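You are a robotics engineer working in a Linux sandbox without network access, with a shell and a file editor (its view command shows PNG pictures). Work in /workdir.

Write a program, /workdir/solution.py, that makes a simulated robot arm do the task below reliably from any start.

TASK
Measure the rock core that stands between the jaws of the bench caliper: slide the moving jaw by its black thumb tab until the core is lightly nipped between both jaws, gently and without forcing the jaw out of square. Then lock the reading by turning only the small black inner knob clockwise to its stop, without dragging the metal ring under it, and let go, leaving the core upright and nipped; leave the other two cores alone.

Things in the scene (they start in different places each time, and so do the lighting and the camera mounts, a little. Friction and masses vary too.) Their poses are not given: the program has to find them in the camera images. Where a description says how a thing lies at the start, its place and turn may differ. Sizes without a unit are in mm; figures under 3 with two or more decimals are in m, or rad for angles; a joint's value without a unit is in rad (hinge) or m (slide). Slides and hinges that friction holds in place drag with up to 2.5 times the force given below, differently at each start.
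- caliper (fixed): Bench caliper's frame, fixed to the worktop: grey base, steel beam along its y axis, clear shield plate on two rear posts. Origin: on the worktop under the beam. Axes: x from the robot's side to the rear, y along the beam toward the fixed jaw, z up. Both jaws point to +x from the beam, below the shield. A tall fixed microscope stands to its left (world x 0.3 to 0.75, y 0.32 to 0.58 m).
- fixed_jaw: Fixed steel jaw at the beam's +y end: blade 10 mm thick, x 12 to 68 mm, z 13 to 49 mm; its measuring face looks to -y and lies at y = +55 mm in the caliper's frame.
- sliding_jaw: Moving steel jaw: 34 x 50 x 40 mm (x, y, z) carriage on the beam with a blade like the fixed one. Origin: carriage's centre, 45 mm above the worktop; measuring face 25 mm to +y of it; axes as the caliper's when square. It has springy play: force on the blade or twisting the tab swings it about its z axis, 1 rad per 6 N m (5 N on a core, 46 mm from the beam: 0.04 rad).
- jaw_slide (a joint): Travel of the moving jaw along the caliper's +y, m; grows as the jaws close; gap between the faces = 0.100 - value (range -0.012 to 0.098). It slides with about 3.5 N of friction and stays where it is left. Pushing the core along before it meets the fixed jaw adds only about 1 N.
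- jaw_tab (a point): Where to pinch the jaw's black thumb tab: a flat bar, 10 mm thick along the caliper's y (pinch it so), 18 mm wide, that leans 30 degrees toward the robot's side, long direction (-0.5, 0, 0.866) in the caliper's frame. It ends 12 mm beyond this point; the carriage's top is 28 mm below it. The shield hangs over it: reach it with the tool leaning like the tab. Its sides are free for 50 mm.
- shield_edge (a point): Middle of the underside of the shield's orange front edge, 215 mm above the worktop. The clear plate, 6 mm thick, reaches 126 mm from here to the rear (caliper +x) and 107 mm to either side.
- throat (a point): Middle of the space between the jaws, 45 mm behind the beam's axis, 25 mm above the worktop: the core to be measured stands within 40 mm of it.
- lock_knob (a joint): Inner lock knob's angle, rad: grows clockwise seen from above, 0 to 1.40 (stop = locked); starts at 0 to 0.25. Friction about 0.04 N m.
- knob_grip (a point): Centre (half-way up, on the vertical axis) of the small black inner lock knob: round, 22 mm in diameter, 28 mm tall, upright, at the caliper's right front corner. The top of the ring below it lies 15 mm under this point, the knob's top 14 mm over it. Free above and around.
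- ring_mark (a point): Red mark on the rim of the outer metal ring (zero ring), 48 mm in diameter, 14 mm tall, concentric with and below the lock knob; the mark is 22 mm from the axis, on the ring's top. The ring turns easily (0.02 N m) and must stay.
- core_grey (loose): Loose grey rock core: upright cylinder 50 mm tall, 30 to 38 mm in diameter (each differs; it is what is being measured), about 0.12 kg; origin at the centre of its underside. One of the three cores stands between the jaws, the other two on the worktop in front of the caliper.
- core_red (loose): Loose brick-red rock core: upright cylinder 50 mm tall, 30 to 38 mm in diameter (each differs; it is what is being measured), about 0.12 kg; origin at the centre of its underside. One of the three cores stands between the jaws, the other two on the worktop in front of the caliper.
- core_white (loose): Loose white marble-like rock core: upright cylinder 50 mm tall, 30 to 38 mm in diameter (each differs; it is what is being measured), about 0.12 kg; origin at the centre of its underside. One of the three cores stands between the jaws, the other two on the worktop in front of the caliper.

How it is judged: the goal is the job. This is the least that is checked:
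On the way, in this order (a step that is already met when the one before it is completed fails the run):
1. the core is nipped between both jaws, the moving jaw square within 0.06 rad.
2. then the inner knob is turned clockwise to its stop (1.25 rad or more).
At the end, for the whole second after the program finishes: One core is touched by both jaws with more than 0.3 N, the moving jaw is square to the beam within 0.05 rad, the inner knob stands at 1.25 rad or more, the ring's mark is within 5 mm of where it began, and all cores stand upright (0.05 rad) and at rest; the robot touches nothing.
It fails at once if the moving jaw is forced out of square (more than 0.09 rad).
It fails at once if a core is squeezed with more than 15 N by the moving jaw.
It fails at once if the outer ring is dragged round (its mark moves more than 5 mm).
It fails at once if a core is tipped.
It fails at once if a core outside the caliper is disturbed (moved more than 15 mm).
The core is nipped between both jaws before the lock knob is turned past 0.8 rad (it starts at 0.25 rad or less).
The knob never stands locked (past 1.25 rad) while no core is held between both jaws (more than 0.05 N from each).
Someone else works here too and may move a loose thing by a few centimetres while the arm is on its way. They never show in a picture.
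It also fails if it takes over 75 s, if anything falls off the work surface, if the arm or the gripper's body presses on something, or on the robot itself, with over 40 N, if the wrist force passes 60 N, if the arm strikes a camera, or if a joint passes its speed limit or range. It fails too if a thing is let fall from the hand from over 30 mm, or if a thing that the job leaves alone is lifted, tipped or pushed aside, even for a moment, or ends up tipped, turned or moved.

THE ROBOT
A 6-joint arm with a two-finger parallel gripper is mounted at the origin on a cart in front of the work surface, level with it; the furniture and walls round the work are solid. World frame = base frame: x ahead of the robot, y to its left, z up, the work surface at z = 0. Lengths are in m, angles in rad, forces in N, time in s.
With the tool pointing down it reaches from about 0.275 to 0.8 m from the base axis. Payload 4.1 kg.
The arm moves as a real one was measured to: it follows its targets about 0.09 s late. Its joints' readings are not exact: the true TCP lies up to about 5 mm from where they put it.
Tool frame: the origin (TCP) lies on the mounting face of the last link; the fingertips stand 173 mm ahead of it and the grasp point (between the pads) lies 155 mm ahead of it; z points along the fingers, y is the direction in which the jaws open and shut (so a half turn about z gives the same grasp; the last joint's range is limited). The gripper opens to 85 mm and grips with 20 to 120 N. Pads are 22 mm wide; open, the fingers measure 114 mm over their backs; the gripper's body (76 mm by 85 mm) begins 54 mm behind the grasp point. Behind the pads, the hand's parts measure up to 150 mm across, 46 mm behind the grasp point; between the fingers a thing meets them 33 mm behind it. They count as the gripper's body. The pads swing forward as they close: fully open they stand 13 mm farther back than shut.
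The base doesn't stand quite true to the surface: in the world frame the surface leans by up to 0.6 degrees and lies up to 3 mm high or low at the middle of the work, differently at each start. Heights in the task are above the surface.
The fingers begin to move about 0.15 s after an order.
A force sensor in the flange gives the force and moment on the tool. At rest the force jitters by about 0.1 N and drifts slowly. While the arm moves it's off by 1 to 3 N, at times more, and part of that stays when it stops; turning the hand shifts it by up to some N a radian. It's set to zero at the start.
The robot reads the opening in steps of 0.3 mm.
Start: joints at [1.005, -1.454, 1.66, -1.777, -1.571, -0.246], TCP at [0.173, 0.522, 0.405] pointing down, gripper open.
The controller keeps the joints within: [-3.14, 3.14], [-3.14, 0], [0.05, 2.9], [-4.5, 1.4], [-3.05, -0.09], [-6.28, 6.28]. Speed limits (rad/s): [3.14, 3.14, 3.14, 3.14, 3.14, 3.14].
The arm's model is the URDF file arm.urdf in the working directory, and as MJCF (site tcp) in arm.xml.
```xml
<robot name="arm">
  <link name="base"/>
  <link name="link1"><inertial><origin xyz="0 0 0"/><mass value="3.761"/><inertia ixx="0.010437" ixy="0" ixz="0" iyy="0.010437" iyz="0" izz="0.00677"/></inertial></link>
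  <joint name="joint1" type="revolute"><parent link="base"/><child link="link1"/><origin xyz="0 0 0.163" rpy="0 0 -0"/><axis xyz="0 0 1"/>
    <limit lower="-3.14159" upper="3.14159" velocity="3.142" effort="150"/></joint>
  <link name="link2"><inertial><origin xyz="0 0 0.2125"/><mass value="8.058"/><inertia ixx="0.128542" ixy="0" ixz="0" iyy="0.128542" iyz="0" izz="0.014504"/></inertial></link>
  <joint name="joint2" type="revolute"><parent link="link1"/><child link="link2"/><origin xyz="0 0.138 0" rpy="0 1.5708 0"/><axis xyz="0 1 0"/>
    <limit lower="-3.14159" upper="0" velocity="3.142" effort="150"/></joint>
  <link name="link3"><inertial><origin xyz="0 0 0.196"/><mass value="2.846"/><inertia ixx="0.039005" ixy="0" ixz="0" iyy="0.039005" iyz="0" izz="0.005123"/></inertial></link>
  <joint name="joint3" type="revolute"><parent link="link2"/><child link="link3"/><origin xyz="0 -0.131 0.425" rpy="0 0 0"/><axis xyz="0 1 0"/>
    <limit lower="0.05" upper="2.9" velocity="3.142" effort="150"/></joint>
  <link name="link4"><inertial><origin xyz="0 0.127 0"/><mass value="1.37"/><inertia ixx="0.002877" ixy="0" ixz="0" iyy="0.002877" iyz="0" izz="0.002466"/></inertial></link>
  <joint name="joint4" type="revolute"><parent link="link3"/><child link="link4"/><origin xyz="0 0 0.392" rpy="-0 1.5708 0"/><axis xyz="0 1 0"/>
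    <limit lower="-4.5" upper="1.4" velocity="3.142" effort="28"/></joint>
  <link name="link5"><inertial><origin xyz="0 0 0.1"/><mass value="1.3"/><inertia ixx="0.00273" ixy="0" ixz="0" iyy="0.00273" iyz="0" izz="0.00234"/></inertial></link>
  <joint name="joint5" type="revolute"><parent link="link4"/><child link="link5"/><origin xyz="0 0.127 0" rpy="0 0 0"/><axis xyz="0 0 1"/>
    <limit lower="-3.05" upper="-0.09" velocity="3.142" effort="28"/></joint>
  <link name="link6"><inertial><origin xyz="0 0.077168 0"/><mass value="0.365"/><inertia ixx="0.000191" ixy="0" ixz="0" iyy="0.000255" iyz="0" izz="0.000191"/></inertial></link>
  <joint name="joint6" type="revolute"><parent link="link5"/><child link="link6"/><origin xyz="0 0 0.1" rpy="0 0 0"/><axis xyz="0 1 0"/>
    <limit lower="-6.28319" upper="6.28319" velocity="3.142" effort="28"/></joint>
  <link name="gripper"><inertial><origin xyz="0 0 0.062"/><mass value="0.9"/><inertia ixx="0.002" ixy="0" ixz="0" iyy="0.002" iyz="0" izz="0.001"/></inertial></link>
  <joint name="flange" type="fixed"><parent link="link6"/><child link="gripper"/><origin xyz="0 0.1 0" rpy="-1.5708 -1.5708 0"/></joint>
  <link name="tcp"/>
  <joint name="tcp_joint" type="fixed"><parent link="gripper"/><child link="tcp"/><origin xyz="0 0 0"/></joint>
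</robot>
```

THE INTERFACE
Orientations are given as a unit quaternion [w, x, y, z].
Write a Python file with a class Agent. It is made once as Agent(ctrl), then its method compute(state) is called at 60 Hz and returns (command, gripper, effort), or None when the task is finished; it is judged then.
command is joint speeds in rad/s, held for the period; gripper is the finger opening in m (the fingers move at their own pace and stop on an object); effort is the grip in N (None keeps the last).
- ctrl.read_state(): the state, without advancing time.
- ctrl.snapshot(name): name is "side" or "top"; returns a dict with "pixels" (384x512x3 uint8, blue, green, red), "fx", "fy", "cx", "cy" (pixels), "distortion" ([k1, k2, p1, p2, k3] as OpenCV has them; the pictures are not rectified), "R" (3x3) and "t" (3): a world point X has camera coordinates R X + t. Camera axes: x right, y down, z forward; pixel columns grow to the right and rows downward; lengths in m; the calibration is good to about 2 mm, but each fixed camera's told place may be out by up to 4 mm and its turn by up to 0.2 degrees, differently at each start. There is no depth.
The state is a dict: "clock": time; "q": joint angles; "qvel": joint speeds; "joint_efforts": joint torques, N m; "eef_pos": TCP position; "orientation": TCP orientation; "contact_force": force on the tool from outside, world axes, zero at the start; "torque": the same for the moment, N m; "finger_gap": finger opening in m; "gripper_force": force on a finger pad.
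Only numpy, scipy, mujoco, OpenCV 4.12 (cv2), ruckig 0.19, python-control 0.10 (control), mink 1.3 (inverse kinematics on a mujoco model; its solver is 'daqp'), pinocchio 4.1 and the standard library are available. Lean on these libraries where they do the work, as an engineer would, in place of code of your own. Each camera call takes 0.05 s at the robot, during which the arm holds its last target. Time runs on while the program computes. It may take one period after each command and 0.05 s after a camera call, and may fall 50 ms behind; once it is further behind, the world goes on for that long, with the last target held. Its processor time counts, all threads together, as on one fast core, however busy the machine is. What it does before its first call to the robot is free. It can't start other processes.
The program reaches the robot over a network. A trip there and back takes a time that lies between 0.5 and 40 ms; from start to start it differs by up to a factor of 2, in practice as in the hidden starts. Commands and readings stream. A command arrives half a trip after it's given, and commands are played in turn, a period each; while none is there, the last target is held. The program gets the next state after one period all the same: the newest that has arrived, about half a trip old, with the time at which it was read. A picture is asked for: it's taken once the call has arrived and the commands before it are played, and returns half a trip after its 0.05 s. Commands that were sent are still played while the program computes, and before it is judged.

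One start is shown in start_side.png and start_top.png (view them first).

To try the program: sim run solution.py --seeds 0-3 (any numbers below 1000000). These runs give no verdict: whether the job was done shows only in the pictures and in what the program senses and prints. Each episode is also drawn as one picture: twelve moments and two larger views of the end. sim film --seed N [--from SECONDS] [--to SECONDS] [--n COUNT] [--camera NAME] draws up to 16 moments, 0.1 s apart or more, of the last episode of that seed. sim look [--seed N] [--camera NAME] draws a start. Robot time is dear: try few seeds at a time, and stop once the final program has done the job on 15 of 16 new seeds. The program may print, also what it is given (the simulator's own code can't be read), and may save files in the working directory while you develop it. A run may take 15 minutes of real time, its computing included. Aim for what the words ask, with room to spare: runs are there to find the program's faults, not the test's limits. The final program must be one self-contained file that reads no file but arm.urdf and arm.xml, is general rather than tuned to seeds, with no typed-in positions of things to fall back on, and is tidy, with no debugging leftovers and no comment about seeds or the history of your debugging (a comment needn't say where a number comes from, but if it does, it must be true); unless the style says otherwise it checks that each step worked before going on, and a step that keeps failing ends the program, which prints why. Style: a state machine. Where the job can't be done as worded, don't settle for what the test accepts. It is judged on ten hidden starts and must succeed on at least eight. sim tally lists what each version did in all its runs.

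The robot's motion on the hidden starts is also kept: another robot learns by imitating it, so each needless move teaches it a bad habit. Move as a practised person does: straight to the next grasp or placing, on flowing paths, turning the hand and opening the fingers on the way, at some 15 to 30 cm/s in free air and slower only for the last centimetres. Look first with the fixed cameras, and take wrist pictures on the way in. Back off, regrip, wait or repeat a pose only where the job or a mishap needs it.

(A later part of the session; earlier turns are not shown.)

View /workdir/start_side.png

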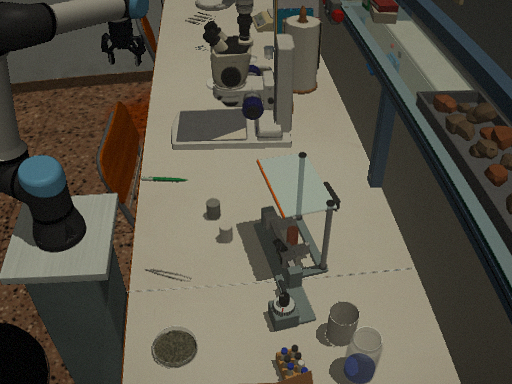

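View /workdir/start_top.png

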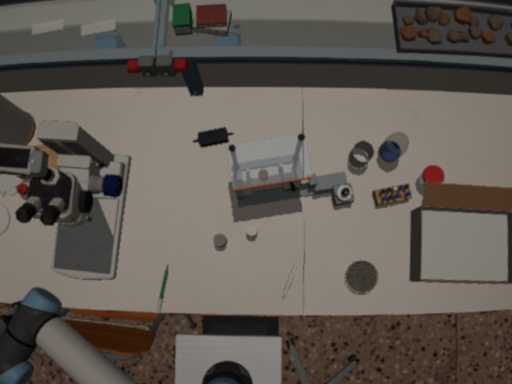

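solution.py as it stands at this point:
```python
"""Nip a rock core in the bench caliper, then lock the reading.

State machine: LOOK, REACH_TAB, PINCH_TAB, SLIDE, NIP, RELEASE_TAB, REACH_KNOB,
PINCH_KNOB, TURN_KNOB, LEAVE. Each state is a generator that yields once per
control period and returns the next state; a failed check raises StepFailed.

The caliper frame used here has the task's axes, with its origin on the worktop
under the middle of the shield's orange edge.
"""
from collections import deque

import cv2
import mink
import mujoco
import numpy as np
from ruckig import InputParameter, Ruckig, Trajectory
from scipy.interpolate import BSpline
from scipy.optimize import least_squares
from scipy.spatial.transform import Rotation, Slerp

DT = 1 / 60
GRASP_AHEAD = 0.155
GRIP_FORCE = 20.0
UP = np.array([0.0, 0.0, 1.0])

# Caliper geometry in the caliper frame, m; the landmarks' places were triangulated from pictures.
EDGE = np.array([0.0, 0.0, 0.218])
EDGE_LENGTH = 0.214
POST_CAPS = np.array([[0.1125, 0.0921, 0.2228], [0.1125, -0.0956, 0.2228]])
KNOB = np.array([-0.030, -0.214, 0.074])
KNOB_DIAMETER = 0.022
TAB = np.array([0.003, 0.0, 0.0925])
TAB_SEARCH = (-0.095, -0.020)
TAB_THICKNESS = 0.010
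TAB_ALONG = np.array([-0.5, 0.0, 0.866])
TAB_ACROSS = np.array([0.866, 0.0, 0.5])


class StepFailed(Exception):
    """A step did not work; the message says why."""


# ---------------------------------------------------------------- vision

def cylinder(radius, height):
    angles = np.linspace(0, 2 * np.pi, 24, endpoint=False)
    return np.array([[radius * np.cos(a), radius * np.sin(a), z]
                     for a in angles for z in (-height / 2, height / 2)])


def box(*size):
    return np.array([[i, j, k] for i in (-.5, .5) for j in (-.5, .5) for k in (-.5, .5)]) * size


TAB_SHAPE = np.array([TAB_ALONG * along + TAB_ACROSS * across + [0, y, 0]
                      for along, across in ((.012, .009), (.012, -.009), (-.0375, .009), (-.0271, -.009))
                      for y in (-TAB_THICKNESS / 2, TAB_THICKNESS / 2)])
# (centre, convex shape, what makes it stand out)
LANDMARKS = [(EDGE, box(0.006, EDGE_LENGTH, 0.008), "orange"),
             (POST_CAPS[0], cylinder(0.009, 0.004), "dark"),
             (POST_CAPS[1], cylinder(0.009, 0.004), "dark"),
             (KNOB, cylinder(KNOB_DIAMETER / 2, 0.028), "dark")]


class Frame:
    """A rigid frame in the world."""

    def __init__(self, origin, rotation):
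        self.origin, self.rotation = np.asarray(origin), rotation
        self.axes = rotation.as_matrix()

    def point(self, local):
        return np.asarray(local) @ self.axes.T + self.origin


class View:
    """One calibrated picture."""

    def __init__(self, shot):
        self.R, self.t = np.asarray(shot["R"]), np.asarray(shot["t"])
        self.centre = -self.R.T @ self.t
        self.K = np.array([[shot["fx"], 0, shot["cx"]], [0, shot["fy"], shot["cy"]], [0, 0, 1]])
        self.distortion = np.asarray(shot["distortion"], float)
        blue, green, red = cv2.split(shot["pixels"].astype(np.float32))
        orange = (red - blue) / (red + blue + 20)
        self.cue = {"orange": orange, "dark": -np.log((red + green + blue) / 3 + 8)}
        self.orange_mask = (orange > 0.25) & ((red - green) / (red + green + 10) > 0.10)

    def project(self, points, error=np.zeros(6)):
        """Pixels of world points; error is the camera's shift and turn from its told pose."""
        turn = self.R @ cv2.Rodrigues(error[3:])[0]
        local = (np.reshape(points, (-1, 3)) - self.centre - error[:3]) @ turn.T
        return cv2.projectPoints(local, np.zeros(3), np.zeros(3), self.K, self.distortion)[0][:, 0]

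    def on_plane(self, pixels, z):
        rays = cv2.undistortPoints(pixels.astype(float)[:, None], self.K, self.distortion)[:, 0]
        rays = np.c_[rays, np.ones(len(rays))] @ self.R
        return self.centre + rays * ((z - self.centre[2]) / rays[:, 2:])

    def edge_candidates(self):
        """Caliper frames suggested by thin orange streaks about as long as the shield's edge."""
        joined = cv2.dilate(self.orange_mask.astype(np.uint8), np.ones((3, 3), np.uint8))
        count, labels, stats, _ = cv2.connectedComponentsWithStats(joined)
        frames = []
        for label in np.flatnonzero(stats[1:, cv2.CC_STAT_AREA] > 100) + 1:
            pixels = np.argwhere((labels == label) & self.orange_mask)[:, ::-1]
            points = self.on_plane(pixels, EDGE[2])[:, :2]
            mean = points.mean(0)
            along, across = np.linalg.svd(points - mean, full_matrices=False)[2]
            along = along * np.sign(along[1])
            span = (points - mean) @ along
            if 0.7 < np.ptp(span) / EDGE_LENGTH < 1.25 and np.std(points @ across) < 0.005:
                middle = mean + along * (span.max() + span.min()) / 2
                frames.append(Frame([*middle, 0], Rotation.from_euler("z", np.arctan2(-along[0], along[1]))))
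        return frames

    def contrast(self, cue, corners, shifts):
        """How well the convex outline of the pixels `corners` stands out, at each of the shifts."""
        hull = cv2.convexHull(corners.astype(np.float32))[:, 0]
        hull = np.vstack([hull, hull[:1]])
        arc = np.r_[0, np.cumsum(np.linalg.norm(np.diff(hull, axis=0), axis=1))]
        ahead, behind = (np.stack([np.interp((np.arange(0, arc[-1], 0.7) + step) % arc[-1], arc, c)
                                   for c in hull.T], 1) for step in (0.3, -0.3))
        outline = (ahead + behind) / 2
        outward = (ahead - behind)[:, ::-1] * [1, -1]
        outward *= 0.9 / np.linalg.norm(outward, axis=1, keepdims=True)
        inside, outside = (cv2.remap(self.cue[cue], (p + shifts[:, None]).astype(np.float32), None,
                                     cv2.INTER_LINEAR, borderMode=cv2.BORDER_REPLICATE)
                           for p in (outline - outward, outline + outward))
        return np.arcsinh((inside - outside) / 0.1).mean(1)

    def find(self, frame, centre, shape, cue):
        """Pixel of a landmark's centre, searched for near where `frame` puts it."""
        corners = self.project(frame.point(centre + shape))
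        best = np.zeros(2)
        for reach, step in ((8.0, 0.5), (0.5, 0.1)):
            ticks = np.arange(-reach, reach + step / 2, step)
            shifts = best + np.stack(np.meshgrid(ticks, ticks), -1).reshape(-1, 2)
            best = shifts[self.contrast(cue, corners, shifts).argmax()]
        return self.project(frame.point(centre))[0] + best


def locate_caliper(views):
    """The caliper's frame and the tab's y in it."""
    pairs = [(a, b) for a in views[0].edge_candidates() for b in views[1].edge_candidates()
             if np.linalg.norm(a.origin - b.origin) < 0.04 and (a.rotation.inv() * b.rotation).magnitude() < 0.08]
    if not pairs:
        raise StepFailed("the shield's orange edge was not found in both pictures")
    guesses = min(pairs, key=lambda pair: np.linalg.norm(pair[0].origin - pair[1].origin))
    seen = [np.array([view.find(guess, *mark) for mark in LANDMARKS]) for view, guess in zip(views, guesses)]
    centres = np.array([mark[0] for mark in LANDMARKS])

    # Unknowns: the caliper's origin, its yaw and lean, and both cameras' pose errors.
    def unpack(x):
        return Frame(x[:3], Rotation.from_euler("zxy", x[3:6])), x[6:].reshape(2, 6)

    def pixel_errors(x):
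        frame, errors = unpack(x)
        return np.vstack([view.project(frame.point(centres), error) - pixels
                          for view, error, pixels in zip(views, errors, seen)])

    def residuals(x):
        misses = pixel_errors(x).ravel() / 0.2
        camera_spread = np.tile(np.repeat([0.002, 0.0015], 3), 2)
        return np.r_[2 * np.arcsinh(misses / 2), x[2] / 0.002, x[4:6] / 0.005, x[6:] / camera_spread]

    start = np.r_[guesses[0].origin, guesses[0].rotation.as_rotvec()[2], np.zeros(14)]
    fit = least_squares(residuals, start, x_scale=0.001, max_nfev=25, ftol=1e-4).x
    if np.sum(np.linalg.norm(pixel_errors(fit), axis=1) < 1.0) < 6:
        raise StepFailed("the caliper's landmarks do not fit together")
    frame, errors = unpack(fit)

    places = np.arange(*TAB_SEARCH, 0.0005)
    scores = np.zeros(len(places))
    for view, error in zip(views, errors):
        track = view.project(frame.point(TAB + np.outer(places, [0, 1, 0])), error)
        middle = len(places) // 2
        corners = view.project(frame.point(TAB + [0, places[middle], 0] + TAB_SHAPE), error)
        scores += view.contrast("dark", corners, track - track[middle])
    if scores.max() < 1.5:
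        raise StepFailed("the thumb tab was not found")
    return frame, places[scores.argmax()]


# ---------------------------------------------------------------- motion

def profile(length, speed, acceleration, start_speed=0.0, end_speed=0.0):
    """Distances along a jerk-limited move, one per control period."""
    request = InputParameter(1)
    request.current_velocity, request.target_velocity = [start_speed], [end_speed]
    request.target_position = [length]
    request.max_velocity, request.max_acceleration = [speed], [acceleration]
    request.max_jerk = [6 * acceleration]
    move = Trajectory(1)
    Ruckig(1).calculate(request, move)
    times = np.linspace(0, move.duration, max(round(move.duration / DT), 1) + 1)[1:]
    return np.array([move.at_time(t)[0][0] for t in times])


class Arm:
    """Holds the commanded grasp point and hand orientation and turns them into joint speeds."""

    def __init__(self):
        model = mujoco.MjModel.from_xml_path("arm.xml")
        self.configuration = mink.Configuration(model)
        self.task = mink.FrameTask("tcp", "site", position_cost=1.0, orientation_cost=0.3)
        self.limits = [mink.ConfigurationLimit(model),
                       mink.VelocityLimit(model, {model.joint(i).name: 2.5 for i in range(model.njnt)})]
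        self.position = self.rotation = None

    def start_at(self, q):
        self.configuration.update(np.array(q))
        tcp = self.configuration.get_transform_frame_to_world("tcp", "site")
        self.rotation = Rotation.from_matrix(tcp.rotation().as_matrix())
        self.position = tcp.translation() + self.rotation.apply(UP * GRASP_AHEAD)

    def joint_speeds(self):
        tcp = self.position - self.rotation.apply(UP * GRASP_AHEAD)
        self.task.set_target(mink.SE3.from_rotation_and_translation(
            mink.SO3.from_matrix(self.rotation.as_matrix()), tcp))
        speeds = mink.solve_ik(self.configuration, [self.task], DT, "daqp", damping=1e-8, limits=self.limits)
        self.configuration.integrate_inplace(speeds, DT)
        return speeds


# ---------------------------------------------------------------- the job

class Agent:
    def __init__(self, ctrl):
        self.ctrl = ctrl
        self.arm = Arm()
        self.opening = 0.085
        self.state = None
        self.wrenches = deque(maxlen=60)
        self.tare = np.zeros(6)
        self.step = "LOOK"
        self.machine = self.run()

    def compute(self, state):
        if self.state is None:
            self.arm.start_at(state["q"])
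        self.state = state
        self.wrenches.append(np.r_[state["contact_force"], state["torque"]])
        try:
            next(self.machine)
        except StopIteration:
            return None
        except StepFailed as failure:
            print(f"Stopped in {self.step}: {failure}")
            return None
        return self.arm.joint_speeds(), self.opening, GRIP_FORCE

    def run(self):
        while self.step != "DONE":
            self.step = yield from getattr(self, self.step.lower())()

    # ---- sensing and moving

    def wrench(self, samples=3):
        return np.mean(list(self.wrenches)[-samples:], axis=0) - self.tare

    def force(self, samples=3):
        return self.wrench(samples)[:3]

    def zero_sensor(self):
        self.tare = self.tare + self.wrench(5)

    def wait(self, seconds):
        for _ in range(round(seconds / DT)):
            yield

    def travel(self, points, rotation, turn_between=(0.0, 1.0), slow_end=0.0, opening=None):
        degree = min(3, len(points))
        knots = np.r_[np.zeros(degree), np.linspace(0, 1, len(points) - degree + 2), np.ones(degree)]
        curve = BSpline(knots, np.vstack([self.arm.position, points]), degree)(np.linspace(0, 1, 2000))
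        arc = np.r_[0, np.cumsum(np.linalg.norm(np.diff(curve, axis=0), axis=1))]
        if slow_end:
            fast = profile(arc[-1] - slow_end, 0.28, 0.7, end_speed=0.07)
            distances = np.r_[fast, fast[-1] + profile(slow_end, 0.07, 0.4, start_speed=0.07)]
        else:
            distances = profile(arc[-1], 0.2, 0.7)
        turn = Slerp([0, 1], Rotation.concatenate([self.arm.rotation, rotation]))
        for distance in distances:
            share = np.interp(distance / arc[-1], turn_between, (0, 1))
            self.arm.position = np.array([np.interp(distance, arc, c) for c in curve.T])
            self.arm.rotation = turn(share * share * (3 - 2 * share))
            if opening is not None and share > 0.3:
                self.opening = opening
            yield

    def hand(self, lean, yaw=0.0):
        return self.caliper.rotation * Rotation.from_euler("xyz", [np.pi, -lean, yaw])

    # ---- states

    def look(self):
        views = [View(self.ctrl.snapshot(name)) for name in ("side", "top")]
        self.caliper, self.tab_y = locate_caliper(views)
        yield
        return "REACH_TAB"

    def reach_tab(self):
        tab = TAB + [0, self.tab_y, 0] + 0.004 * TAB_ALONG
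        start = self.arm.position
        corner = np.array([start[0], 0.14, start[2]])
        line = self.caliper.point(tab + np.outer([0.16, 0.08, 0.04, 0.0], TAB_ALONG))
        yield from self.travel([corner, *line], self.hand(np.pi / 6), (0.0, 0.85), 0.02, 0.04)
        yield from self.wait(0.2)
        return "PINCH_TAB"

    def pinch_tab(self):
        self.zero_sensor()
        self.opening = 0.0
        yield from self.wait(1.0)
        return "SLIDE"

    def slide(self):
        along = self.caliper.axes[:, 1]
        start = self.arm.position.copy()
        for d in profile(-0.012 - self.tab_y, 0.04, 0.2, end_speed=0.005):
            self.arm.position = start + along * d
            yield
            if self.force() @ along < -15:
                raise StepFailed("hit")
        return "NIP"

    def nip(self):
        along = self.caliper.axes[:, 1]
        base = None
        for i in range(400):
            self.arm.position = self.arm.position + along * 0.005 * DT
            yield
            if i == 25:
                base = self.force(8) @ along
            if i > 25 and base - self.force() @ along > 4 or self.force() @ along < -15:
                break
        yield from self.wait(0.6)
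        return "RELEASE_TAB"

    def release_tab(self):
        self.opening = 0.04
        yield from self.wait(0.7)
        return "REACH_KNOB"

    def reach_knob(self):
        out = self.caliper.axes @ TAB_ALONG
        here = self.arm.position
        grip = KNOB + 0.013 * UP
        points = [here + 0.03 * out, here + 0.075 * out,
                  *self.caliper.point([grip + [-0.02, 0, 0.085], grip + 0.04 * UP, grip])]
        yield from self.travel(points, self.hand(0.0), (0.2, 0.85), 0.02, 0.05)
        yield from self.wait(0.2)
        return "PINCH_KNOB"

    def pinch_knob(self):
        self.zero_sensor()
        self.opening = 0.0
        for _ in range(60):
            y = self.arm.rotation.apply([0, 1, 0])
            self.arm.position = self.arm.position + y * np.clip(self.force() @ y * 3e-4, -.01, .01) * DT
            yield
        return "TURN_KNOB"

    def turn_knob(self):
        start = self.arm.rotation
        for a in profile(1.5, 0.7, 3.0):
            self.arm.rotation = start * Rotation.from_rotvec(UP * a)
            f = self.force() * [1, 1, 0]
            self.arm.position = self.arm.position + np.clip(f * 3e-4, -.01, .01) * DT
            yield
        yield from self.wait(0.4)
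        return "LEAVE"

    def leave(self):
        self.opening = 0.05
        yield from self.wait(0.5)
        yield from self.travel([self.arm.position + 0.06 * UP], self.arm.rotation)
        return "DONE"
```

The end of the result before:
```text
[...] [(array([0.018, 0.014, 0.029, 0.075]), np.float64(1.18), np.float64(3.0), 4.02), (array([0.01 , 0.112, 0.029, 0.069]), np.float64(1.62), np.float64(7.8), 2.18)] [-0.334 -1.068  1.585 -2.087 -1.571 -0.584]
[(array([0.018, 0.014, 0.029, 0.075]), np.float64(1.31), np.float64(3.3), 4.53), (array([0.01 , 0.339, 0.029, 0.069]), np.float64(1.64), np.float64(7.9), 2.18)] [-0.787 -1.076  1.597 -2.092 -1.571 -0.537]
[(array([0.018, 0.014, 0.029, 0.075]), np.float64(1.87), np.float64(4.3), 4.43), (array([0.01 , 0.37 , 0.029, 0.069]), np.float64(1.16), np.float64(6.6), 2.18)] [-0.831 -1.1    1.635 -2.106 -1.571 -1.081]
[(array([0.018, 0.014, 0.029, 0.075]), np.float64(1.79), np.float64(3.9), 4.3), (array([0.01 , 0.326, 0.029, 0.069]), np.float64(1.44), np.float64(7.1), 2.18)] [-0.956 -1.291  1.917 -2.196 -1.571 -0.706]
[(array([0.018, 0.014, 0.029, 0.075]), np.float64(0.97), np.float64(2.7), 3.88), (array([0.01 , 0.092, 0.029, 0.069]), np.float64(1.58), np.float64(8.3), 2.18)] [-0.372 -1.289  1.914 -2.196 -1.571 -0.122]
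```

```bash
cd /workdir; sed -i 's/(0.2, 0.85), 0.02, 0.05/(0.3, 0.9), 0.02, 0.05/; s/\[-0.02, 0, 0.085\]/[-0.03, 0, 0.085]/' solution.py; python /tmp/clear.py | head -2
cat > /tmp/pl.py <<'E'
import sys,pickle,glob,numpy as np
import matplotlib; matplotlib.use('Agg'); import matplotlib.pyplot as plt
from scipy.spatial.transform import Rotation as Ro
def load(f):
    d=pickle.load(open(f,'rb'));L=d['log'];o,A=d['cal'];g=lambda k:np.array([l[k] for l in L])
    R=Ro.from_quat(g('orientation'),scalar_first=True);P=g('eef_pos')+R.apply([0,0,.155])
    F=g('contact_force')-g('tare')[:,:3];T=g('torque')-g('tare')[:,3:];Tg=T-np.cross(R.apply([0,0,.155]),F)
    return dict(t=g('clock'),P=(P-o)@A,C=(g('cmd')-o)@A,F=F@A,T=T@A,Tg=Tg@A,gap=g('finger_gap'),gf=g('gripper_force'),step=g('step'),R=R,A=A,d=d,Ft=R.inv().apply(F),Tt=R.inv().apply(T))
if __name__=='__main__':
  n=int(sys.argv[1]);fs=sorted(glob.glob('logs/*.pkl'))[-n:];steps=sys.argv[2].split(',')
  fig,ax=plt.subplots(5,n,figsize=(max(12,6*n),14),squeeze=False,sharex='col')
  for j,f in enumerate(fs):
    x=load(f);m=np.isin(x['step'],steps) if steps!=['all'] else x['t']>=0;t=x['t'][m]
    if not m.any(): continue
    k='KNOB' in sys.argv[2]
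    ax[0,j].plot(t,x['Ft' if k else 'F'][m]);ax[0,j].set_title(f+' F');ax[1,j].plot(t,x['Tg'][m]);ax[1,j].set_title('T at grasp')
    ax[2,j].plot(t,x['gap'][m]*1e3);ax[2,j].plot(t,x['gf'][m]);ax[2,j].set_title('gap, gf')
    ref=x['P'][m][0]*([1,1,1] if k else [1,0,1])
    ax[3,j].plot(t,(x['P'][m]-ref)*1e3);ax[3,j].plot(t,(x['C'][m]-ref)*1e3,':')
    ax[4,j].plot(t,(x['R'][m]*x['R'][m][0].inv()).as_rotvec())
    for a in ax[:,j]:
        a.grid()
        for i in np.flatnonzero(x['step'][m][1:]!=x['step'][m][:-1]):a.axvline(t[i+1],c='k',lw=.5)
  plt.tight_layout();plt.savefig('/tmp/p.png',dpi=80)
E
cat solution.py devtail.py > dev.py; sim run dev.py --seeds 0 --film; python /tmp/pl.py 1 all; ls pics
```

```text
[(array([0.018, 0.014, 0.029, 0.075]), np.float64(1.48), np.float64(3.9), 3.68), (array([0.018, 0.112, 0.029, 0.069]), np.float64(1.44), np.float64(8.0), 2.2)] [-0.416 -1.335  1.976 -2.211 -1.571 -0.666]
[(array([0.018, 0.014, 0.029, 0.075]), np.float64(1.1), np.float64(3.6), 3.53), (array([0.018, 0.092, 0.029, 0.069]), np.float64(1.69), np.float64(10.0), 2.2)] [-0.487 -1.578  2.257 -2.249 -1.571 -0.237]
seed 0: ran (20.57 s, 0.05 s of it while the program computed)
  peaks (forces smoothed over 0.04 s; joint_speed as a share of its limit): {'wrist_N': 15.04, 'joint_speed': 0.51}
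  printed:
    logs/219724380.pkl
seed 0 drawn, picture: /workdir/pics/film_13_0.png
1 run
film_13_0.png
look_1.png
look_2.png
```

View /workdir/pics/film_13_0.png

View /tmp/p.png

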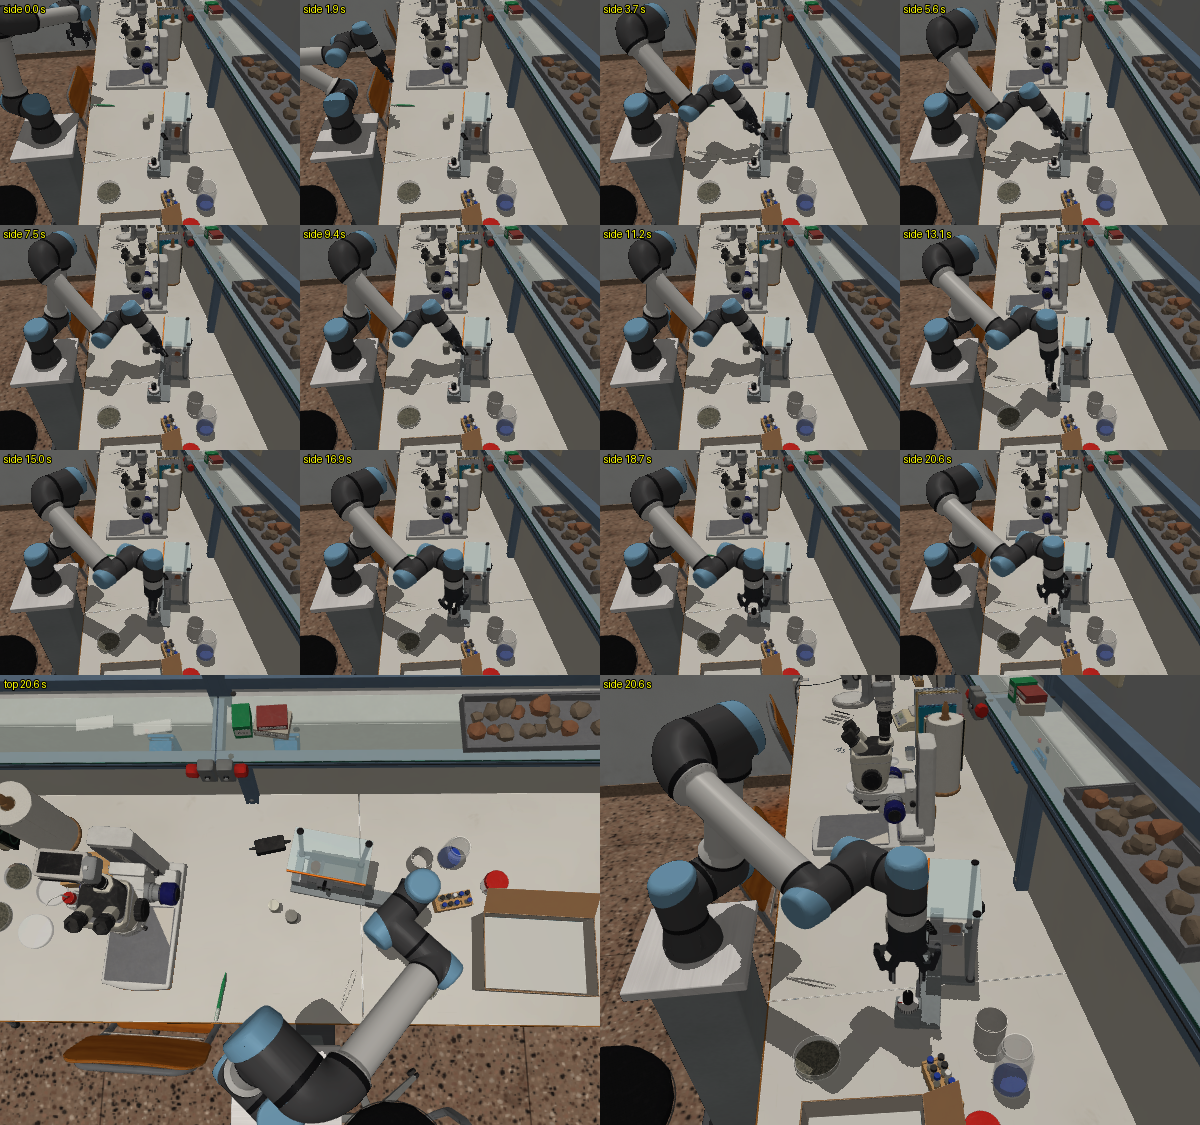

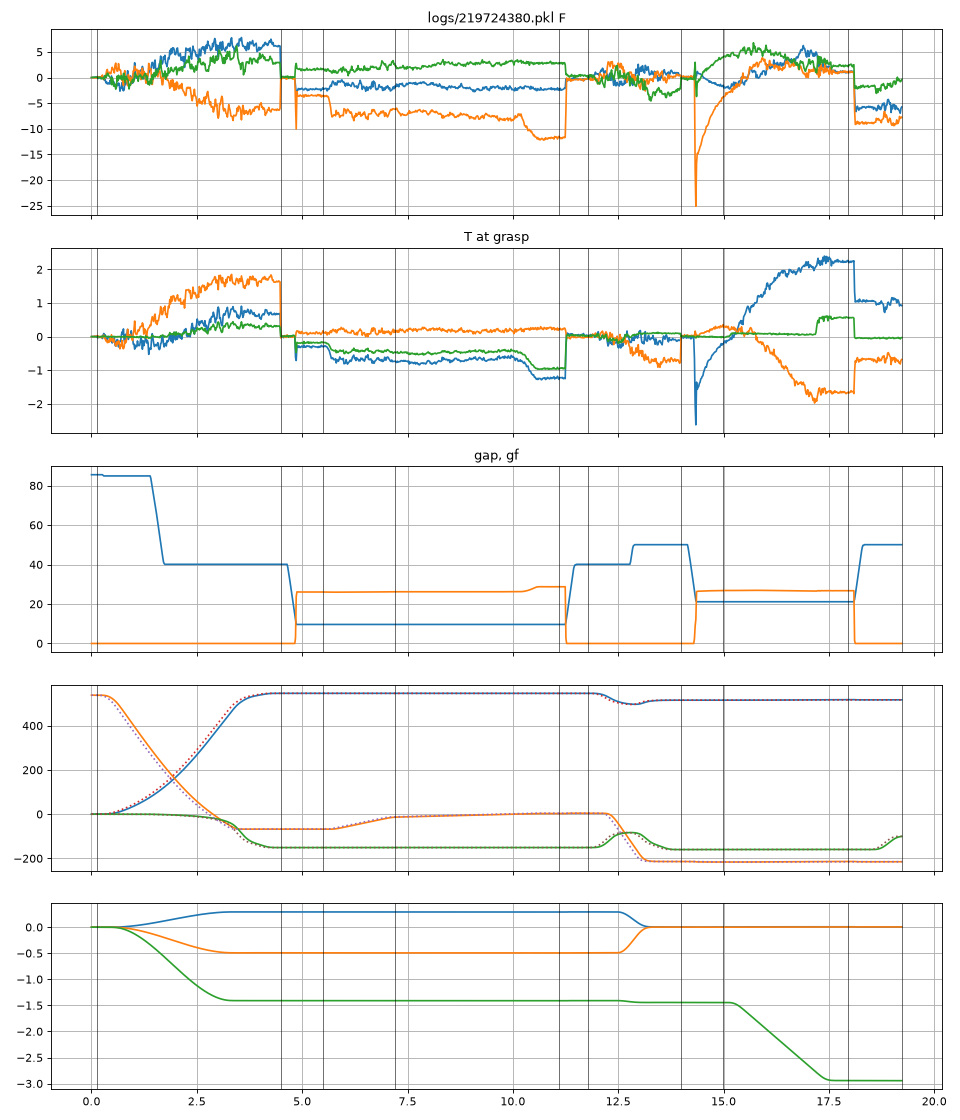

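```bash
cd /workdir; cat > /tmp/d.py <<'E'
import sys; sys.path.insert(0,'/tmp')
from pl import *
np.set_printoptions(precision=3,suppress=True,linewidth=200)
x=load(sorted(glob.glob('logs/*.pkl'))[-1])
for a,b,s in eval(sys.argv[1]):
  for i in np.flatnonzero((x['t']>a)&(x['t']<b))[::s]:
    print('%.2f'%x['t'][i],x['step'][i][:7],(x['P'][i]*1e3).round(2),(x['C'][i]*1e3).round(2),x['F'][i].round(1),x['T'][i].round(2),'Tz %.3f gap %.1f gf %.2f'%(x['Tt'][i,2],x['gap'][i]*1e3,x['gf'][i]))
  print()
E
python /tmp/d.py "[(4.3,5,2),(5.4,10,12),(10,11.4,3),(14.2,14.45,1),(14.5,18.4,8)]"
```

```text
4.31 REACH_T [  0.76 -67.49  96.2 ] [  1.   -67.5   95.96] [ 6.8 -6.2  2.6] [-0.18  0.57 -0.2 ] Tz 0.081 gap 40.1 gf 0.00
4.34 REACH_T [  0.87 -67.48  96.03] [  1.   -67.5   95.96] [ 6.2 -6.3  2.8] [-0.16  0.58 -0.16] Tz 0.064 gap 40.1 gf 0.00
4.38 REACH_T [  0.93 -67.48  95.96] [  1.   -67.5   95.96] [ 6.2 -6.3  3. ] [-0.18  0.57 -0.19] Tz 0.070 gap 40.1 gf 0.00
4.41 REACH_T [  0.97 -67.49  95.96] [  1.   -67.5   95.96] [ 6.1 -6.1  2.9] [-0.16  0.59 -0.17] Tz 0.067 gap 40.1 gf 0.00
4.44 REACH_T [  0.99 -67.49  95.95] [  1.   -67.5   95.96] [ 6.2 -6.4  2.9] [-0.18  0.59 -0.18] Tz 0.066 gap 40.1 gf 0.00
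4.47 REACH_T [  1.   -67.5   95.96] [  1.   -67.5   95.96] [ 6.2 -6.   2.8] [-0.17  0.59 -0.2 ] Tz 0.084 gap 40.1 gf 0.00
4.51 PINCH_T [  1.01 -67.49  95.96] [  1.   -67.5   95.96] [ 0.1 -0.3  0. ] [-0.   -0.02 -0.01] Tz 0.011 gap 40.1 gf 0.00
4.54 PINCH_T [  1.01 -67.48  95.96] [  1.   -67.5   95.96] [-0.1 -0.1  0.2] [ 0.  0. -0.] Tz 0.002 gap 40.1 gf 0.00
4.58 PINCH_T [  1.01 -67.49  95.97] [  1.   -67.5   95.96] [-0.  -0.1  0. ] [ 0.   -0.02  0.01] Tz -0.010 gap 40.1 gf 0.00
4.61 PINCH_T [  1.   -67.5   95.97] [  1.   -67.5   95.96] [-0.2 -0.1  0.2] [ 0.    0.02 -0.01] Tz 0.009 gap 40.1 gf 0.00
4.64 PINCH_T [  1.   -67.5   95.97] [  1.   -67.5   95.96] [ 0.1 -0.2  0.3] [-0.    0.01  0.01] Tz -0.010 gap 40.1 gf 0.00
4.67 PINCH_T [  1.01 -67.49  95.98] [  1.   -67.5   95.96] [-0.1  0.  -0.1] [-0.   -0.   -0.01] Tz 0.011 gap 36.4 gf 0.00
4.71 PINCH_T [  1.02 -67.5   95.99] [  1.   -67.5   95.96] [ 0.  -0.2  0.1] [ 0.   -0.01  0.01] Tz -0.005 gap 31.7 gf 0.00
4.74 PINCH_T [  1.01 -67.5   95.98] [  1.   -67.5   95.96] [-0.2 -0.1  0.1] [ 0.01 -0.    0.01] Tz -0.007 gap 26.7 gf 0.00
4.78 PINCH_T [  1.02 -67.49  95.99] [  1.   -67.5   95.96] [-0.1 -0.3  0.2] [-0.    0.02  0.01] Tz -0.010 gap 21.8 gf 0.00
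4.81 PINCH_T [  1.02 -67.5   95.99] [  1.   -67.5   95.96] [-0.1 -0.3  0.1] [-0.01  0.    0.01] Tz -0.013 gap 16.8 gf 0.00
4.84 PINCH_T [  1.01 -67.54  95.99] [  1.   -67.5   95.96] [-1.6 -5.   2.3] [-1.28  0.04 -0.74] Tz -0.001 gap 11.8 gf 2.97
4.88 PINCH_T [  1.01 -67.94  96.08] [  1.   -67.5   95.96] [-2.7 -2.7  1.8] [-0.65  0.4  -0.38] Tz 0.005 gap 9.6 gf 26.13
4.91 PINCH_T [  1.01 -67.91  96.1 ] [  1.   -67.5   95.96] [-2.1 -3.6  1.6] [-0.8   0.32 -0.47] Tz 0.008 gap 9.6 gf 26.10
4.94 PINCH_T [  1.   -67.92  96.1 ] [  1.   -67.5   95.96] [-2.2 -3.5  1.8] [-0.79  0.31 -0.46] Tz 0.002 gap 9.6 gf 26.08
4.97 PINCH_T [  0.99 -67.92  96.1 ] [  1.   -67.5   95.96] [-2.2 -3.6  1.3] [-0.78  0.29 -0.47] Tz 0.013 gap 9.6 gf 26.08

5.41 PINCH_T [  1.   -67.92  96.1 ] [  1.   -67.5   95.96] [-2.3 -3.4  1.6] [-0.77  0.31 -0.45] Tz 0.006 gap 9.6 gf 26.08
5.61 SLIDE [  1.  -67.9  96.1] [  1.   -67.02  95.96] [-2.2 -3.7  1.7] [-0.84  0.28 -0.5 ] Tz 0.008 gap 9.6 gf 26.04
5.81 SLIDE [  0.98 -65.78  96.1 ] [  1.   -61.46  95.96] [-1.4 -6.4  0.9] [-1.64  0.24 -0.97] Tz 0.021 gap 9.6 gf 26.00
6.01 SLIDE [  1.   -58.46  96.11] [  1.   -53.45  95.96] [-1.3 -6.2  1.3] [-1.63  0.23 -0.98] Tz 0.038 gap 9.6 gf 26.01
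6.21 SLIDE [  1.   -50.44  96.12] [  1.   -45.44  95.96] [-1.1 -7.8  1.5] [-1.63  0.2  -1.01] Tz 0.056 gap 9.6 gf 26.01
6.41 SLIDE [  1.02 -42.41  96.13] [  1.   -37.42  95.96] [-1.3 -7.3  1.7] [-1.65  0.21 -0.99] Tz 0.029 gap 9.6 gf 26.03
6.61 SLIDE [  1.02 -34.4   96.14] [  1.   -29.4   95.96] [-1.8 -7.1  1.6] [-1.64  0.21 -0.98] Tz 0.025 gap 9.6 gf 26.07
6.81 SLIDE [  1.04 -26.37  96.14] [  1.   -21.39  95.96] [-2.  -7.6  1.6] [-1.64  0.23 -0.99] Tz 0.033 gap 9.6 gf 26.12
7.01 SLIDE [  1.04 -18.43  96.15] [  1.   -14.16  95.96] [-2.  -7.5  2. ] [-1.62  0.24 -0.98] Tz 0.035 gap 9.6 gf 26.17
7.21 NIP [  1.05 -13.52  96.16] [  1.   -11.92  95.96] [-1.9 -6.2  2.3] [-1.57  0.21 -0.95] Tz 0.040 gap 9.6 gf 26.21
7.41 NIP [  1.05 -12.32  96.17] [  1.   -10.92  95.96] [-1.7 -7.3  2.1] [-1.69  0.23 -1.03] Tz 0.047 gap 9.6 gf 26.20
7.61 NIP [  1.04 -11.32  96.15] [ 1.   -9.92 95.96] [-1.1 -6.8  1.9] [-1.68  0.21 -1.02] Tz 0.040 gap 9.6 gf 26.20
7.81 NIP [  1.05 -10.33  96.17] [ 1.   -8.92 95.96] [-0.9 -6.5  1.7] [-1.68  0.21 -1.03] Tz 0.051 gap 9.6 gf 26.20
8.01 NIP [ 1.05 -9.33 96.16] [ 1.   -7.92 95.96] [-1.4 -7.1  2.3] [-1.67  0.22 -1.04] Tz 0.063 gap 9.6 gf 26.20
8.21 NIP [ 1.05 -8.32 96.17] [ 1.   -6.92 95.96] [-1.7 -6.9  2.8] [-1.68  0.21 -1.03] Tz 0.051 gap 9.6 gf 26.20
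8.41 NIP [ 1.05 -7.32 96.17] [ 1.   -5.92 95.96] [-2.2 -7.5  3. ] [-1.69  0.22 -1.03] Tz 0.048 gap 9.6 gf 26.20
8.61 NIP [ 1.05 -6.33 96.17] [ 1.   -4.92 95.96] [-1.9 -7.6  2.5] [-1.69  0.24 -1.03] Tz 0.045 gap 9.6 gf 26.20
8.81 NIP [ 1.06 -5.32 96.17] [ 1.   -3.92 95.96] [-1.8 -7.3  2.5] [-1.7   0.21 -1.04] Tz 0.050 gap 9.6 gf 26.21
9.01 NIP [ 1.06 -4.32 96.18] [ 1.   -2.92 95.96] [-2.3 -7.6  2.9] [-1.71  0.24 -1.03] Tz 0.040 gap 9.6 gf 26.21
9.21 NIP [ 1.06 -3.32 96.17] [ 1.   -1.92 95.96] [-2.5 -8.1  2.6] [-1.71  0.23 -1.03] Tz 0.037 gap 9.6 gf 26.21
9.41 NIP [ 1.06 -2.32 96.18] [ 1.   -0.92 95.96] [-2.3 -7.4  3. ] [-1.69  0.22 -1.04] Tz 0.060 gap 9.6 gf 26.21
9.61 NIP [ 1.06 -1.32 96.18] [ 1.    0.08 95.96] [-1.8 -7.9  2.8] [-1.7   0.24 -1.06] Tz 0.066 gap 9.6 gf 26.21
9.81 NIP [ 1.06 -0.32 96.18] [ 1.    1.08 95.96] [-2.  -8.4  2.9] [-1.7   0.23 -1.03] Tz 0.041 gap 9.6 gf 26.21

10.01 NIP [ 1.06  0.67 96.18] [ 1.    2.08 95.96] [-2.4 -8.3  3. ] [-1.72  0.24 -1.06] Tz 0.059 gap 9.6 gf 26.21
10.06 NIP [ 1.06  0.93 96.18] [ 1.    2.33 95.96] [-2.  -7.4  3.2] [-1.71  0.24 -1.04] Tz 0.043 gap 9.6 gf 26.21
10.11 NIP [ 1.06  1.19 96.17] [ 1.    2.58 95.96] [-2.4 -7.6  3.5] [-1.69  0.23 -1.03] Tz 0.044 gap 9.6 gf 26.21
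10.16 NIP [ 1.06  1.43 96.19] [ 1.    2.83 95.96] [-2.  -7.1  3.2] [-1.69  0.23 -1.03] Tz 0.045 gap 9.6 gf 26.21
10.21 NIP [ 1.06  1.67 96.17] [ 1.    3.08 95.96] [-2.1 -7.7  2.8] [-1.74  0.22 -1.08] Tz 0.061 gap 9.6 gf 26.29
10.26 NIP [ 1.06  1.87 96.18] [ 1.    3.33 95.96] [-2.2 -8.7  2.8] [-1.96  0.22 -1.21] Tz 0.065 gap 9.6 gf 26.41
10.31 NIP [ 1.06  2.03 96.19] [ 1.    3.58 95.96] [-1.7 -9.7  2.7] [-2.12  0.24 -1.34] Tz 0.101 gap 9.6 gf 26.61
10.36 NIP [ 1.06  2.21 96.19] [ 1.    3.83 95.96] [ -1.7 -10.4   3.1] [-2.27  0.23 -1.46] Tz 0.133 gap 9.6 gf 26.89
10.41 NIP [ 1.06  2.36 96.19] [ 1.    4.08 95.96] [ -2.3 -10.4   2.9] [-2.42  0.27 -1.55] Tz 0.134 gap 9.6 gf 27.25
10.46 NIP [ 1.06  2.53 96.19] [ 1.    4.33 95.96] [ -2.  -10.9   2.7] [-2.58  0.29 -1.68] Tz 0.167 gap 9.6 gf 27.68
10.51 NIP [ 1.06  2.71 96.19] [ 1.    4.42 95.96] [ -2.2 -11.2   2.9] [-2.71  0.32 -1.78] Tz 0.186 gap 9.6 gf 28.16
10.56 NIP [ 1.06  2.84 96.2 ] [ 1.    4.42 95.96] [ -2.5 -11.7   2.9] [-2.83  0.33 -1.85] Tz 0.186 gap 9.6 gf 28.59
10.61 NIP [ 1.06  2.9  96.19] [ 1.    4.42 95.96] [ -2.4 -12.1   2.6] [-2.86  0.34 -1.9 ] Tz 0.212 gap 9.6 gf 28.74
10.66 NIP [ 1.06  2.9  96.19] [ 1.    4.42 95.96] [ -2.  -12.1   2.8] [-2.88  0.35 -1.9 ] Tz 0.205 gap 9.6 gf 28.76
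10.71 NIP [ 1.06  2.91 96.19] [ 1.    4.42 95.96] [ -2.4 -12.    2.6] [-2.86  0.34 -1.89] Tz 0.204 gap 9.6 gf 28.76
10.76 NIP [ 1.05  2.91 96.19] [ 1.    4.42 95.96] [ -2.3 -12.1   2.8] [-2.85  0.35 -1.87] Tz 0.197 gap 9.6 gf 28.75
10.81 NIP [ 1.05  2.91 96.19] [ 1.    4.42 95.96] [ -2.3 -11.9   2.9] [-2.84  0.34 -1.87] Tz 0.198 gap 9.6 gf 28.74
10.86 NIP [ 1.06  2.92 96.2 ] [ 1.    4.42 95.96] [ -2.2 -11.8   2.9] [-2.84  0.33 -1.86] Tz 0.191 gap 9.6 gf 28.74
10.91 NIP [ 1.06  2.93 96.19] [ 1.    4.42 95.96] [ -2.  -11.7   2.9] [-2.79  0.31 -1.87] Tz 0.217 gap 9.6 gf 28.73
10.96 NIP [ 1.05  2.93 96.19] [ 1.    4.42 95.96] [ -2.2 -11.8   2.7] [-2.8   0.33 -1.87] Tz 0.219 gap 9.6 gf 28.73
11.01 NIP [ 1.05  2.93 96.19] [ 1.    4.42 95.96] [ -2.2 -11.7   2.8] [-2.79  0.32 -1.86] Tz 0.217 gap 9.6 gf 28.74
11.06 NIP [ 1.06  2.94 96.19] [ 1.    4.42 95.96] [ -2.  -12.    2.7] [-2.79  0.31 -1.84] Tz 0.201 gap 9.6 gf 28.74
11.11 RELEASE [ 1.06  2.93 96.19] [ 1.    4.42 95.96] [ -2.4 -11.6   2.8] [-2.79  0.33 -1.86] Tz 0.213 gap 9.6 gf 28.74
11.16 RELEASE [ 1.06  2.93 96.21] [ 1.    4.42 95.96] [ -2.4 -11.8   2.9] [-2.8   0.32 -1.86] Tz 0.203 gap 9.6 gf 28.74
11.21 RELEASE [ 1.06  2.92 96.2 ] [ 1.    4.42 95.96] [ -2.2 -11.7   2.7] [-2.81  0.32 -1.84] Tz 0.189 gap 9.6 gf 28.74
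11.26 RELEASE [ 1.05  3.01 96.17] [ 1.    4.42 95.96] [-0.3 -6.5  0.6] [-1.23  0.12 -0.77] Tz 0.045 gap 10.9 gf 2.67
11.31 RELEASE [ 1.03  3.98 96.03] [ 1.    4.42 95.96] [-0.3 -0.3  0.4] [ 0.03 -0.01  0.02] Tz -0.001 gap 18.0 gf 0.00
11.36 RELEASE [ 1.02  4.27 96.  ] [ 1.    4.42 95.96] [-0.6 -0.4  0.3] [ 0.01 -0.01  0.01] Tz -0.002 gap 25.5 gf 0.00

14.21 PINCH_K [ -29.99 -214.     87.02] [ -30.   -213.99   87.  ] [ 0.1  0.1 -0. ] [-0.01  0.01  0.02] Tz -0.017 gap 41.7 gf 0.00
14.22 PINCH_K [ -29.99 -213.98   87.01] [ -30.   -213.99   87.  ] [ 0.1  0.4 -0.3] [-0.01  0.01  0.01] Tz -0.010 gap 39.2 gf 0.00
14.24 PINCH_K [ -29.98 -214.     87.02] [ -30.   -213.99   87.  ] [ 0.2  0.2 -0.1] [0.   0.02 0.01] Tz -0.010 gap 36.7 gf 0.00
14.26 PINCH_K [ -29.98 -213.99   87.02] [ -30.   -213.99   87.  ] [-0.   0.  -0.3] [-0.02  0.02  0.02] Tz -0.016 gap 34.2 gf 0.00
14.28 PINCH_K [ -29.98 -213.99   87.02] [ -30.   -213.99   87.  ] [ 0.1  0.1 -0.2] [-0.01  0.02  0.  ] Tz -0.002 gap 31.7 gf 0.00
14.29 PINCH_K [ -29.99 -214.     87.01] [ -30.   -213.99   87.  ] [ 0.1  0.4 -0.4] [0.   0.02 0.01] Tz -0.012 gap 29.2 gf 0.00
14.31 PINCH_K [ -29.99 -213.99   87.01] [ -30.   -213.99   87.  ] [ 0.1 -0.3  1.1] [-0.69 -0.02 -0.01] Tz 0.010 gap 26.7 gf 2.46
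14.32 PINCH_K [ -29.95 -214.34   87.15] [ -30.   -214.02   87.  ] [ -0.4 -17.9   3. ] [-4.79  0.22 -0.02] Tz 0.021 gap 24.3 gf 8.83
14.34 PINCH_K [ -29.93 -215.1    87.44] [ -30.   -214.09   87.  ] [  0.  -25.1  -1.7] [-6.51  0.08 -0.04] Tz 0.035 gap 21.8 gf 12.23
14.36 PINCH_K [ -29.96 -215.69   87.56] [ -30.   -214.19   87.  ] [  0.4 -16.7  -3.7] [-3.94 -0.09 -0.01] Tz 0.008 gap 21.1 gf 26.15
14.38 PINCH_K [ -29.98 -215.74   87.53] [ -30.   -214.28   87.  ] [  1.2 -14.8  -0.8] [-3.86 -0.14  0.02] Tz -0.020 gap 21.1 gf 26.46
14.39 PINCH_K [ -29.99 -215.76   87.52] [ -30.   -214.36   87.  ] [  0.8 -14.9  -0.9] [-3.82 -0.12  0.01] Tz -0.012 gap 21.1 gf 26.47
14.41 PINCH_K [ -29.99 -215.82   87.53] [ -30.   -214.43   87.  ] [  0.8 -14.4  -0.4] [-3.71 -0.09 -0.02] Tz 0.013 gap 21.1 gf 26.51
14.43 PINCH_K [ -30.   -215.87   87.52] [ -30.  -214.5   87. ] [  0.7 -14.   -0.6] [-3.56 -0.06  0.01] Tz -0.016 gap 21.1 gf 26.51
14.44 PINCH_K [ -30.01 -215.91   87.52] [ -30.   -214.57   87.  ] [  0.7 -13.5  -0.3] [-3.44 -0.03  0.  ] Tz -0.007 gap 21.1 gf 26.52

14.51 PINCH_K [ -29.99 -215.99   87.51] [ -30.   -214.83   87.  ] [  0.2 -11.4   1. ] [-2.94  0.08 -0.01] Tz 0.004 gap 21.1 gf 26.59
14.64 PINCH_K [ -29.98 -216.14   87.5 ] [ -30.   -215.24   87.  ] [-0.6 -9.   1.7] [-2.09  0.27 -0.01] Tz 0.003 gap 21.1 gf 26.68
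14.78 PINCH_K [ -29.96 -216.24   87.49] [ -30.   -215.55   87.  ] [-1.  -6.3  2.8] [-1.46  0.43 -0.  ] Tz 0.002 gap 21.1 gf 26.75
14.91 PINCH_K [ -29.96 -216.32   87.49] [ -30.   -215.77   87.  ] [-1.7 -4.7  3.6] [-1.04  0.52 -0.02] Tz 0.015 gap 21.1 gf 26.80
15.04 TURN_KN [ -29.96 -216.39   87.48] [ -30.04 -215.94   87.  ] [-2.  -3.5  4. ] [-0.67  0.6  -0.02] Tz 0.016 gap 21.1 gf 26.84
15.18 TURN_KN [ -29.97 -216.43   87.48] [ -30.11 -216.06   87.  ] [-1.8 -2.7  4.6] [-0.45  0.49  0.08] Tz -0.080 gap 21.1 gf 26.84
15.31 TURN_KN [ -29.99 -216.38   87.48] [ -30.17 -216.15   87.  ] [-1.3 -2.   4.2] [-0.1   0.34  0.09] Tz -0.089 gap 21.1 gf 26.86
15.44 TURN_KN [ -29.98 -216.26   87.48] [ -30.21 -216.2    87.  ] [-0.8 -0.2  5.2] [0.44 0.29 0.11] Tz -0.112 gap 21.1 gf 26.89
15.57 TURN_KN [ -29.94 -216.07   87.48] [ -30.24 -216.2    87.  ] [ 0.1 -0.2  5.7] [0.88 0.09 0.07] Tz -0.068 gap 21.1 gf 26.91
15.71 TURN_KN [ -29.88 -215.86   87.48] [ -30.19 -216.14   87.  ] [1.3 2.5 6.8] [ 1.3  -0.08  0.07] Tz -0.070 gap 21.1 gf 26.92
15.84 TURN_KN [ -29.76 -215.6    87.47] [ -30.17 -216.04   87.  ] [-0.   2.7  5.8] [ 1.61 -0.17  0.09] Tz -0.083 gap 21.1 gf 26.93
15.97 TURN_KN [ -29.67 -215.38   87.47] [ -30.14 -215.91   87.  ] [1.1 3.6 4.9] [ 1.83 -0.49  0.09] Tz -0.091 gap 21.1 gf 26.90
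16.11 TURN_KN [ -29.56 -215.19   87.48] [ -30.07 -215.81   87.  ] [1.7 2.3 5.4] [ 1.92 -0.77  0.1 ] Tz -0.098 gap 21.1 gf 26.86
16.24 TURN_KN [ -29.41 -215.     87.49] [ -29.98 -215.72   87.  ] [2.8 2.2 5. ] [ 2.07 -1.01  0.08] Tz -0.080 gap 21.1 gf 26.83
16.38 TURN_KN [ -29.25 -214.82   87.48] [ -29.88 -215.64   87.  ] [2.3 1.7 4.2] [ 2.2  -1.23  0.07] Tz -0.069 gap 21.1 gf 26.81
16.51 TURN_KN [ -29.07 -214.68   87.49] [ -29.76 -215.56   87.  ] [3.9 3.4 3.9] [ 2.3  -1.53  0.09] Tz -0.085 gap 21.1 gf 26.77
16.64 TURN_KN [ -28.87 -214.52   87.49] [ -29.62 -215.46   87.  ] [3.1 2.9 3.5] [ 2.35 -1.72  0.07] Tz -0.068 gap 21.1 gf 26.73
16.77 TURN_KN [ -28.66 -214.39   87.5 ] [ -29.49 -215.36   87.  ] [4.2 1.7 2.6] [ 2.29 -2.07  0.05] Tz -0.043 gap 21.1 gf 26.67
16.91 TURN_KN [ -28.44 -214.28   87.51] [ -29.28 -215.29   87.  ] [5.6 0.7 1.8] [ 2.23 -2.31  0.07] Tz -0.063 gap 21.1 gf 26.62
17.04 TURN_KN [ -28.19 -214.21   87.51] [ -29.08 -215.27   87.  ] [4.5 1.  3.5] [ 2.3  -2.43  0.08] Tz -0.073 gap 21.1 gf 26.61
17.18 TURN_KN [ -27.94 -214.16   87.51] [ -28.9  -215.21   87.  ] [4.4 1.1 1.7] [ 2.22 -2.61  0.07] Tz -0.064 gap 21.1 gf 26.56
17.31 TURN_KN [ -27.81 -214.02   87.56] [ -28.75 -215.17   87.  ] [1.3 2.6 4. ] [ 2.63 -1.94  0.54] Tz -0.538 gap 21.1 gf 26.77
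17.44 TURN_KN [ -27.68 -213.91   87.56] [ -28.66 -215.11   87.  ] [2.2 1.2 3. ] [ 2.58 -1.99  0.61] Tz -0.606 gap 21.1 gf 26.76
17.57 TURN_KN [ -27.6  -213.85   87.55] [ -28.61 -215.07   87.  ] [1.4 0.6 2. ] [ 2.34 -1.92  0.52] Tz -0.511 gap 21.1 gf 26.71
17.71 TURN_KN [ -27.6  -213.87   87.54] [ -28.61 -215.07   87.  ] [1.  0.7 2.3] [ 2.41 -1.82  0.56] Tz -0.561 gap 21.1 gf 26.74
17.84 TURN_KN [ -27.6  -213.85   87.54] [ -28.61 -215.07   87.  ] [1.  1.2 2.4] [ 2.4  -1.82  0.55] Tz -0.551 gap 21.1 gf 26.74
17.98 LEAVE [ -27.6  -213.87   87.54] [ -28.61 -215.07   87.  ] [0.9 1.2 2.5] [ 2.39 -1.82  0.55] Tz -0.546 gap 21.1 gf 26.74
18.11 LEAVE [ -27.64 -213.88   87.51] [ -28.61 -215.07   87.  ] [-3.4 -6.3 -2. ] [ 0.36 -0.52 -0.02] Tz 0.024 gap 22.4 gf 1.46
18.24 LEAVE [ -28.57 -214.99   87.03] [ -28.61 -215.07   87.  ] [-6.1 -9.  -2. ] [-0.32  0.22 -0.04] Tz 0.039 gap 42.0 gf 0.00
18.38 LEAVE [ -28.6  -215.06   87.  ] [ -28.61 -215.07   87.  ] [-6.  -8.7 -1.7] [-0.32  0.23 -0.04] Tz 0.040 gap 50.1 gf 0.00
```

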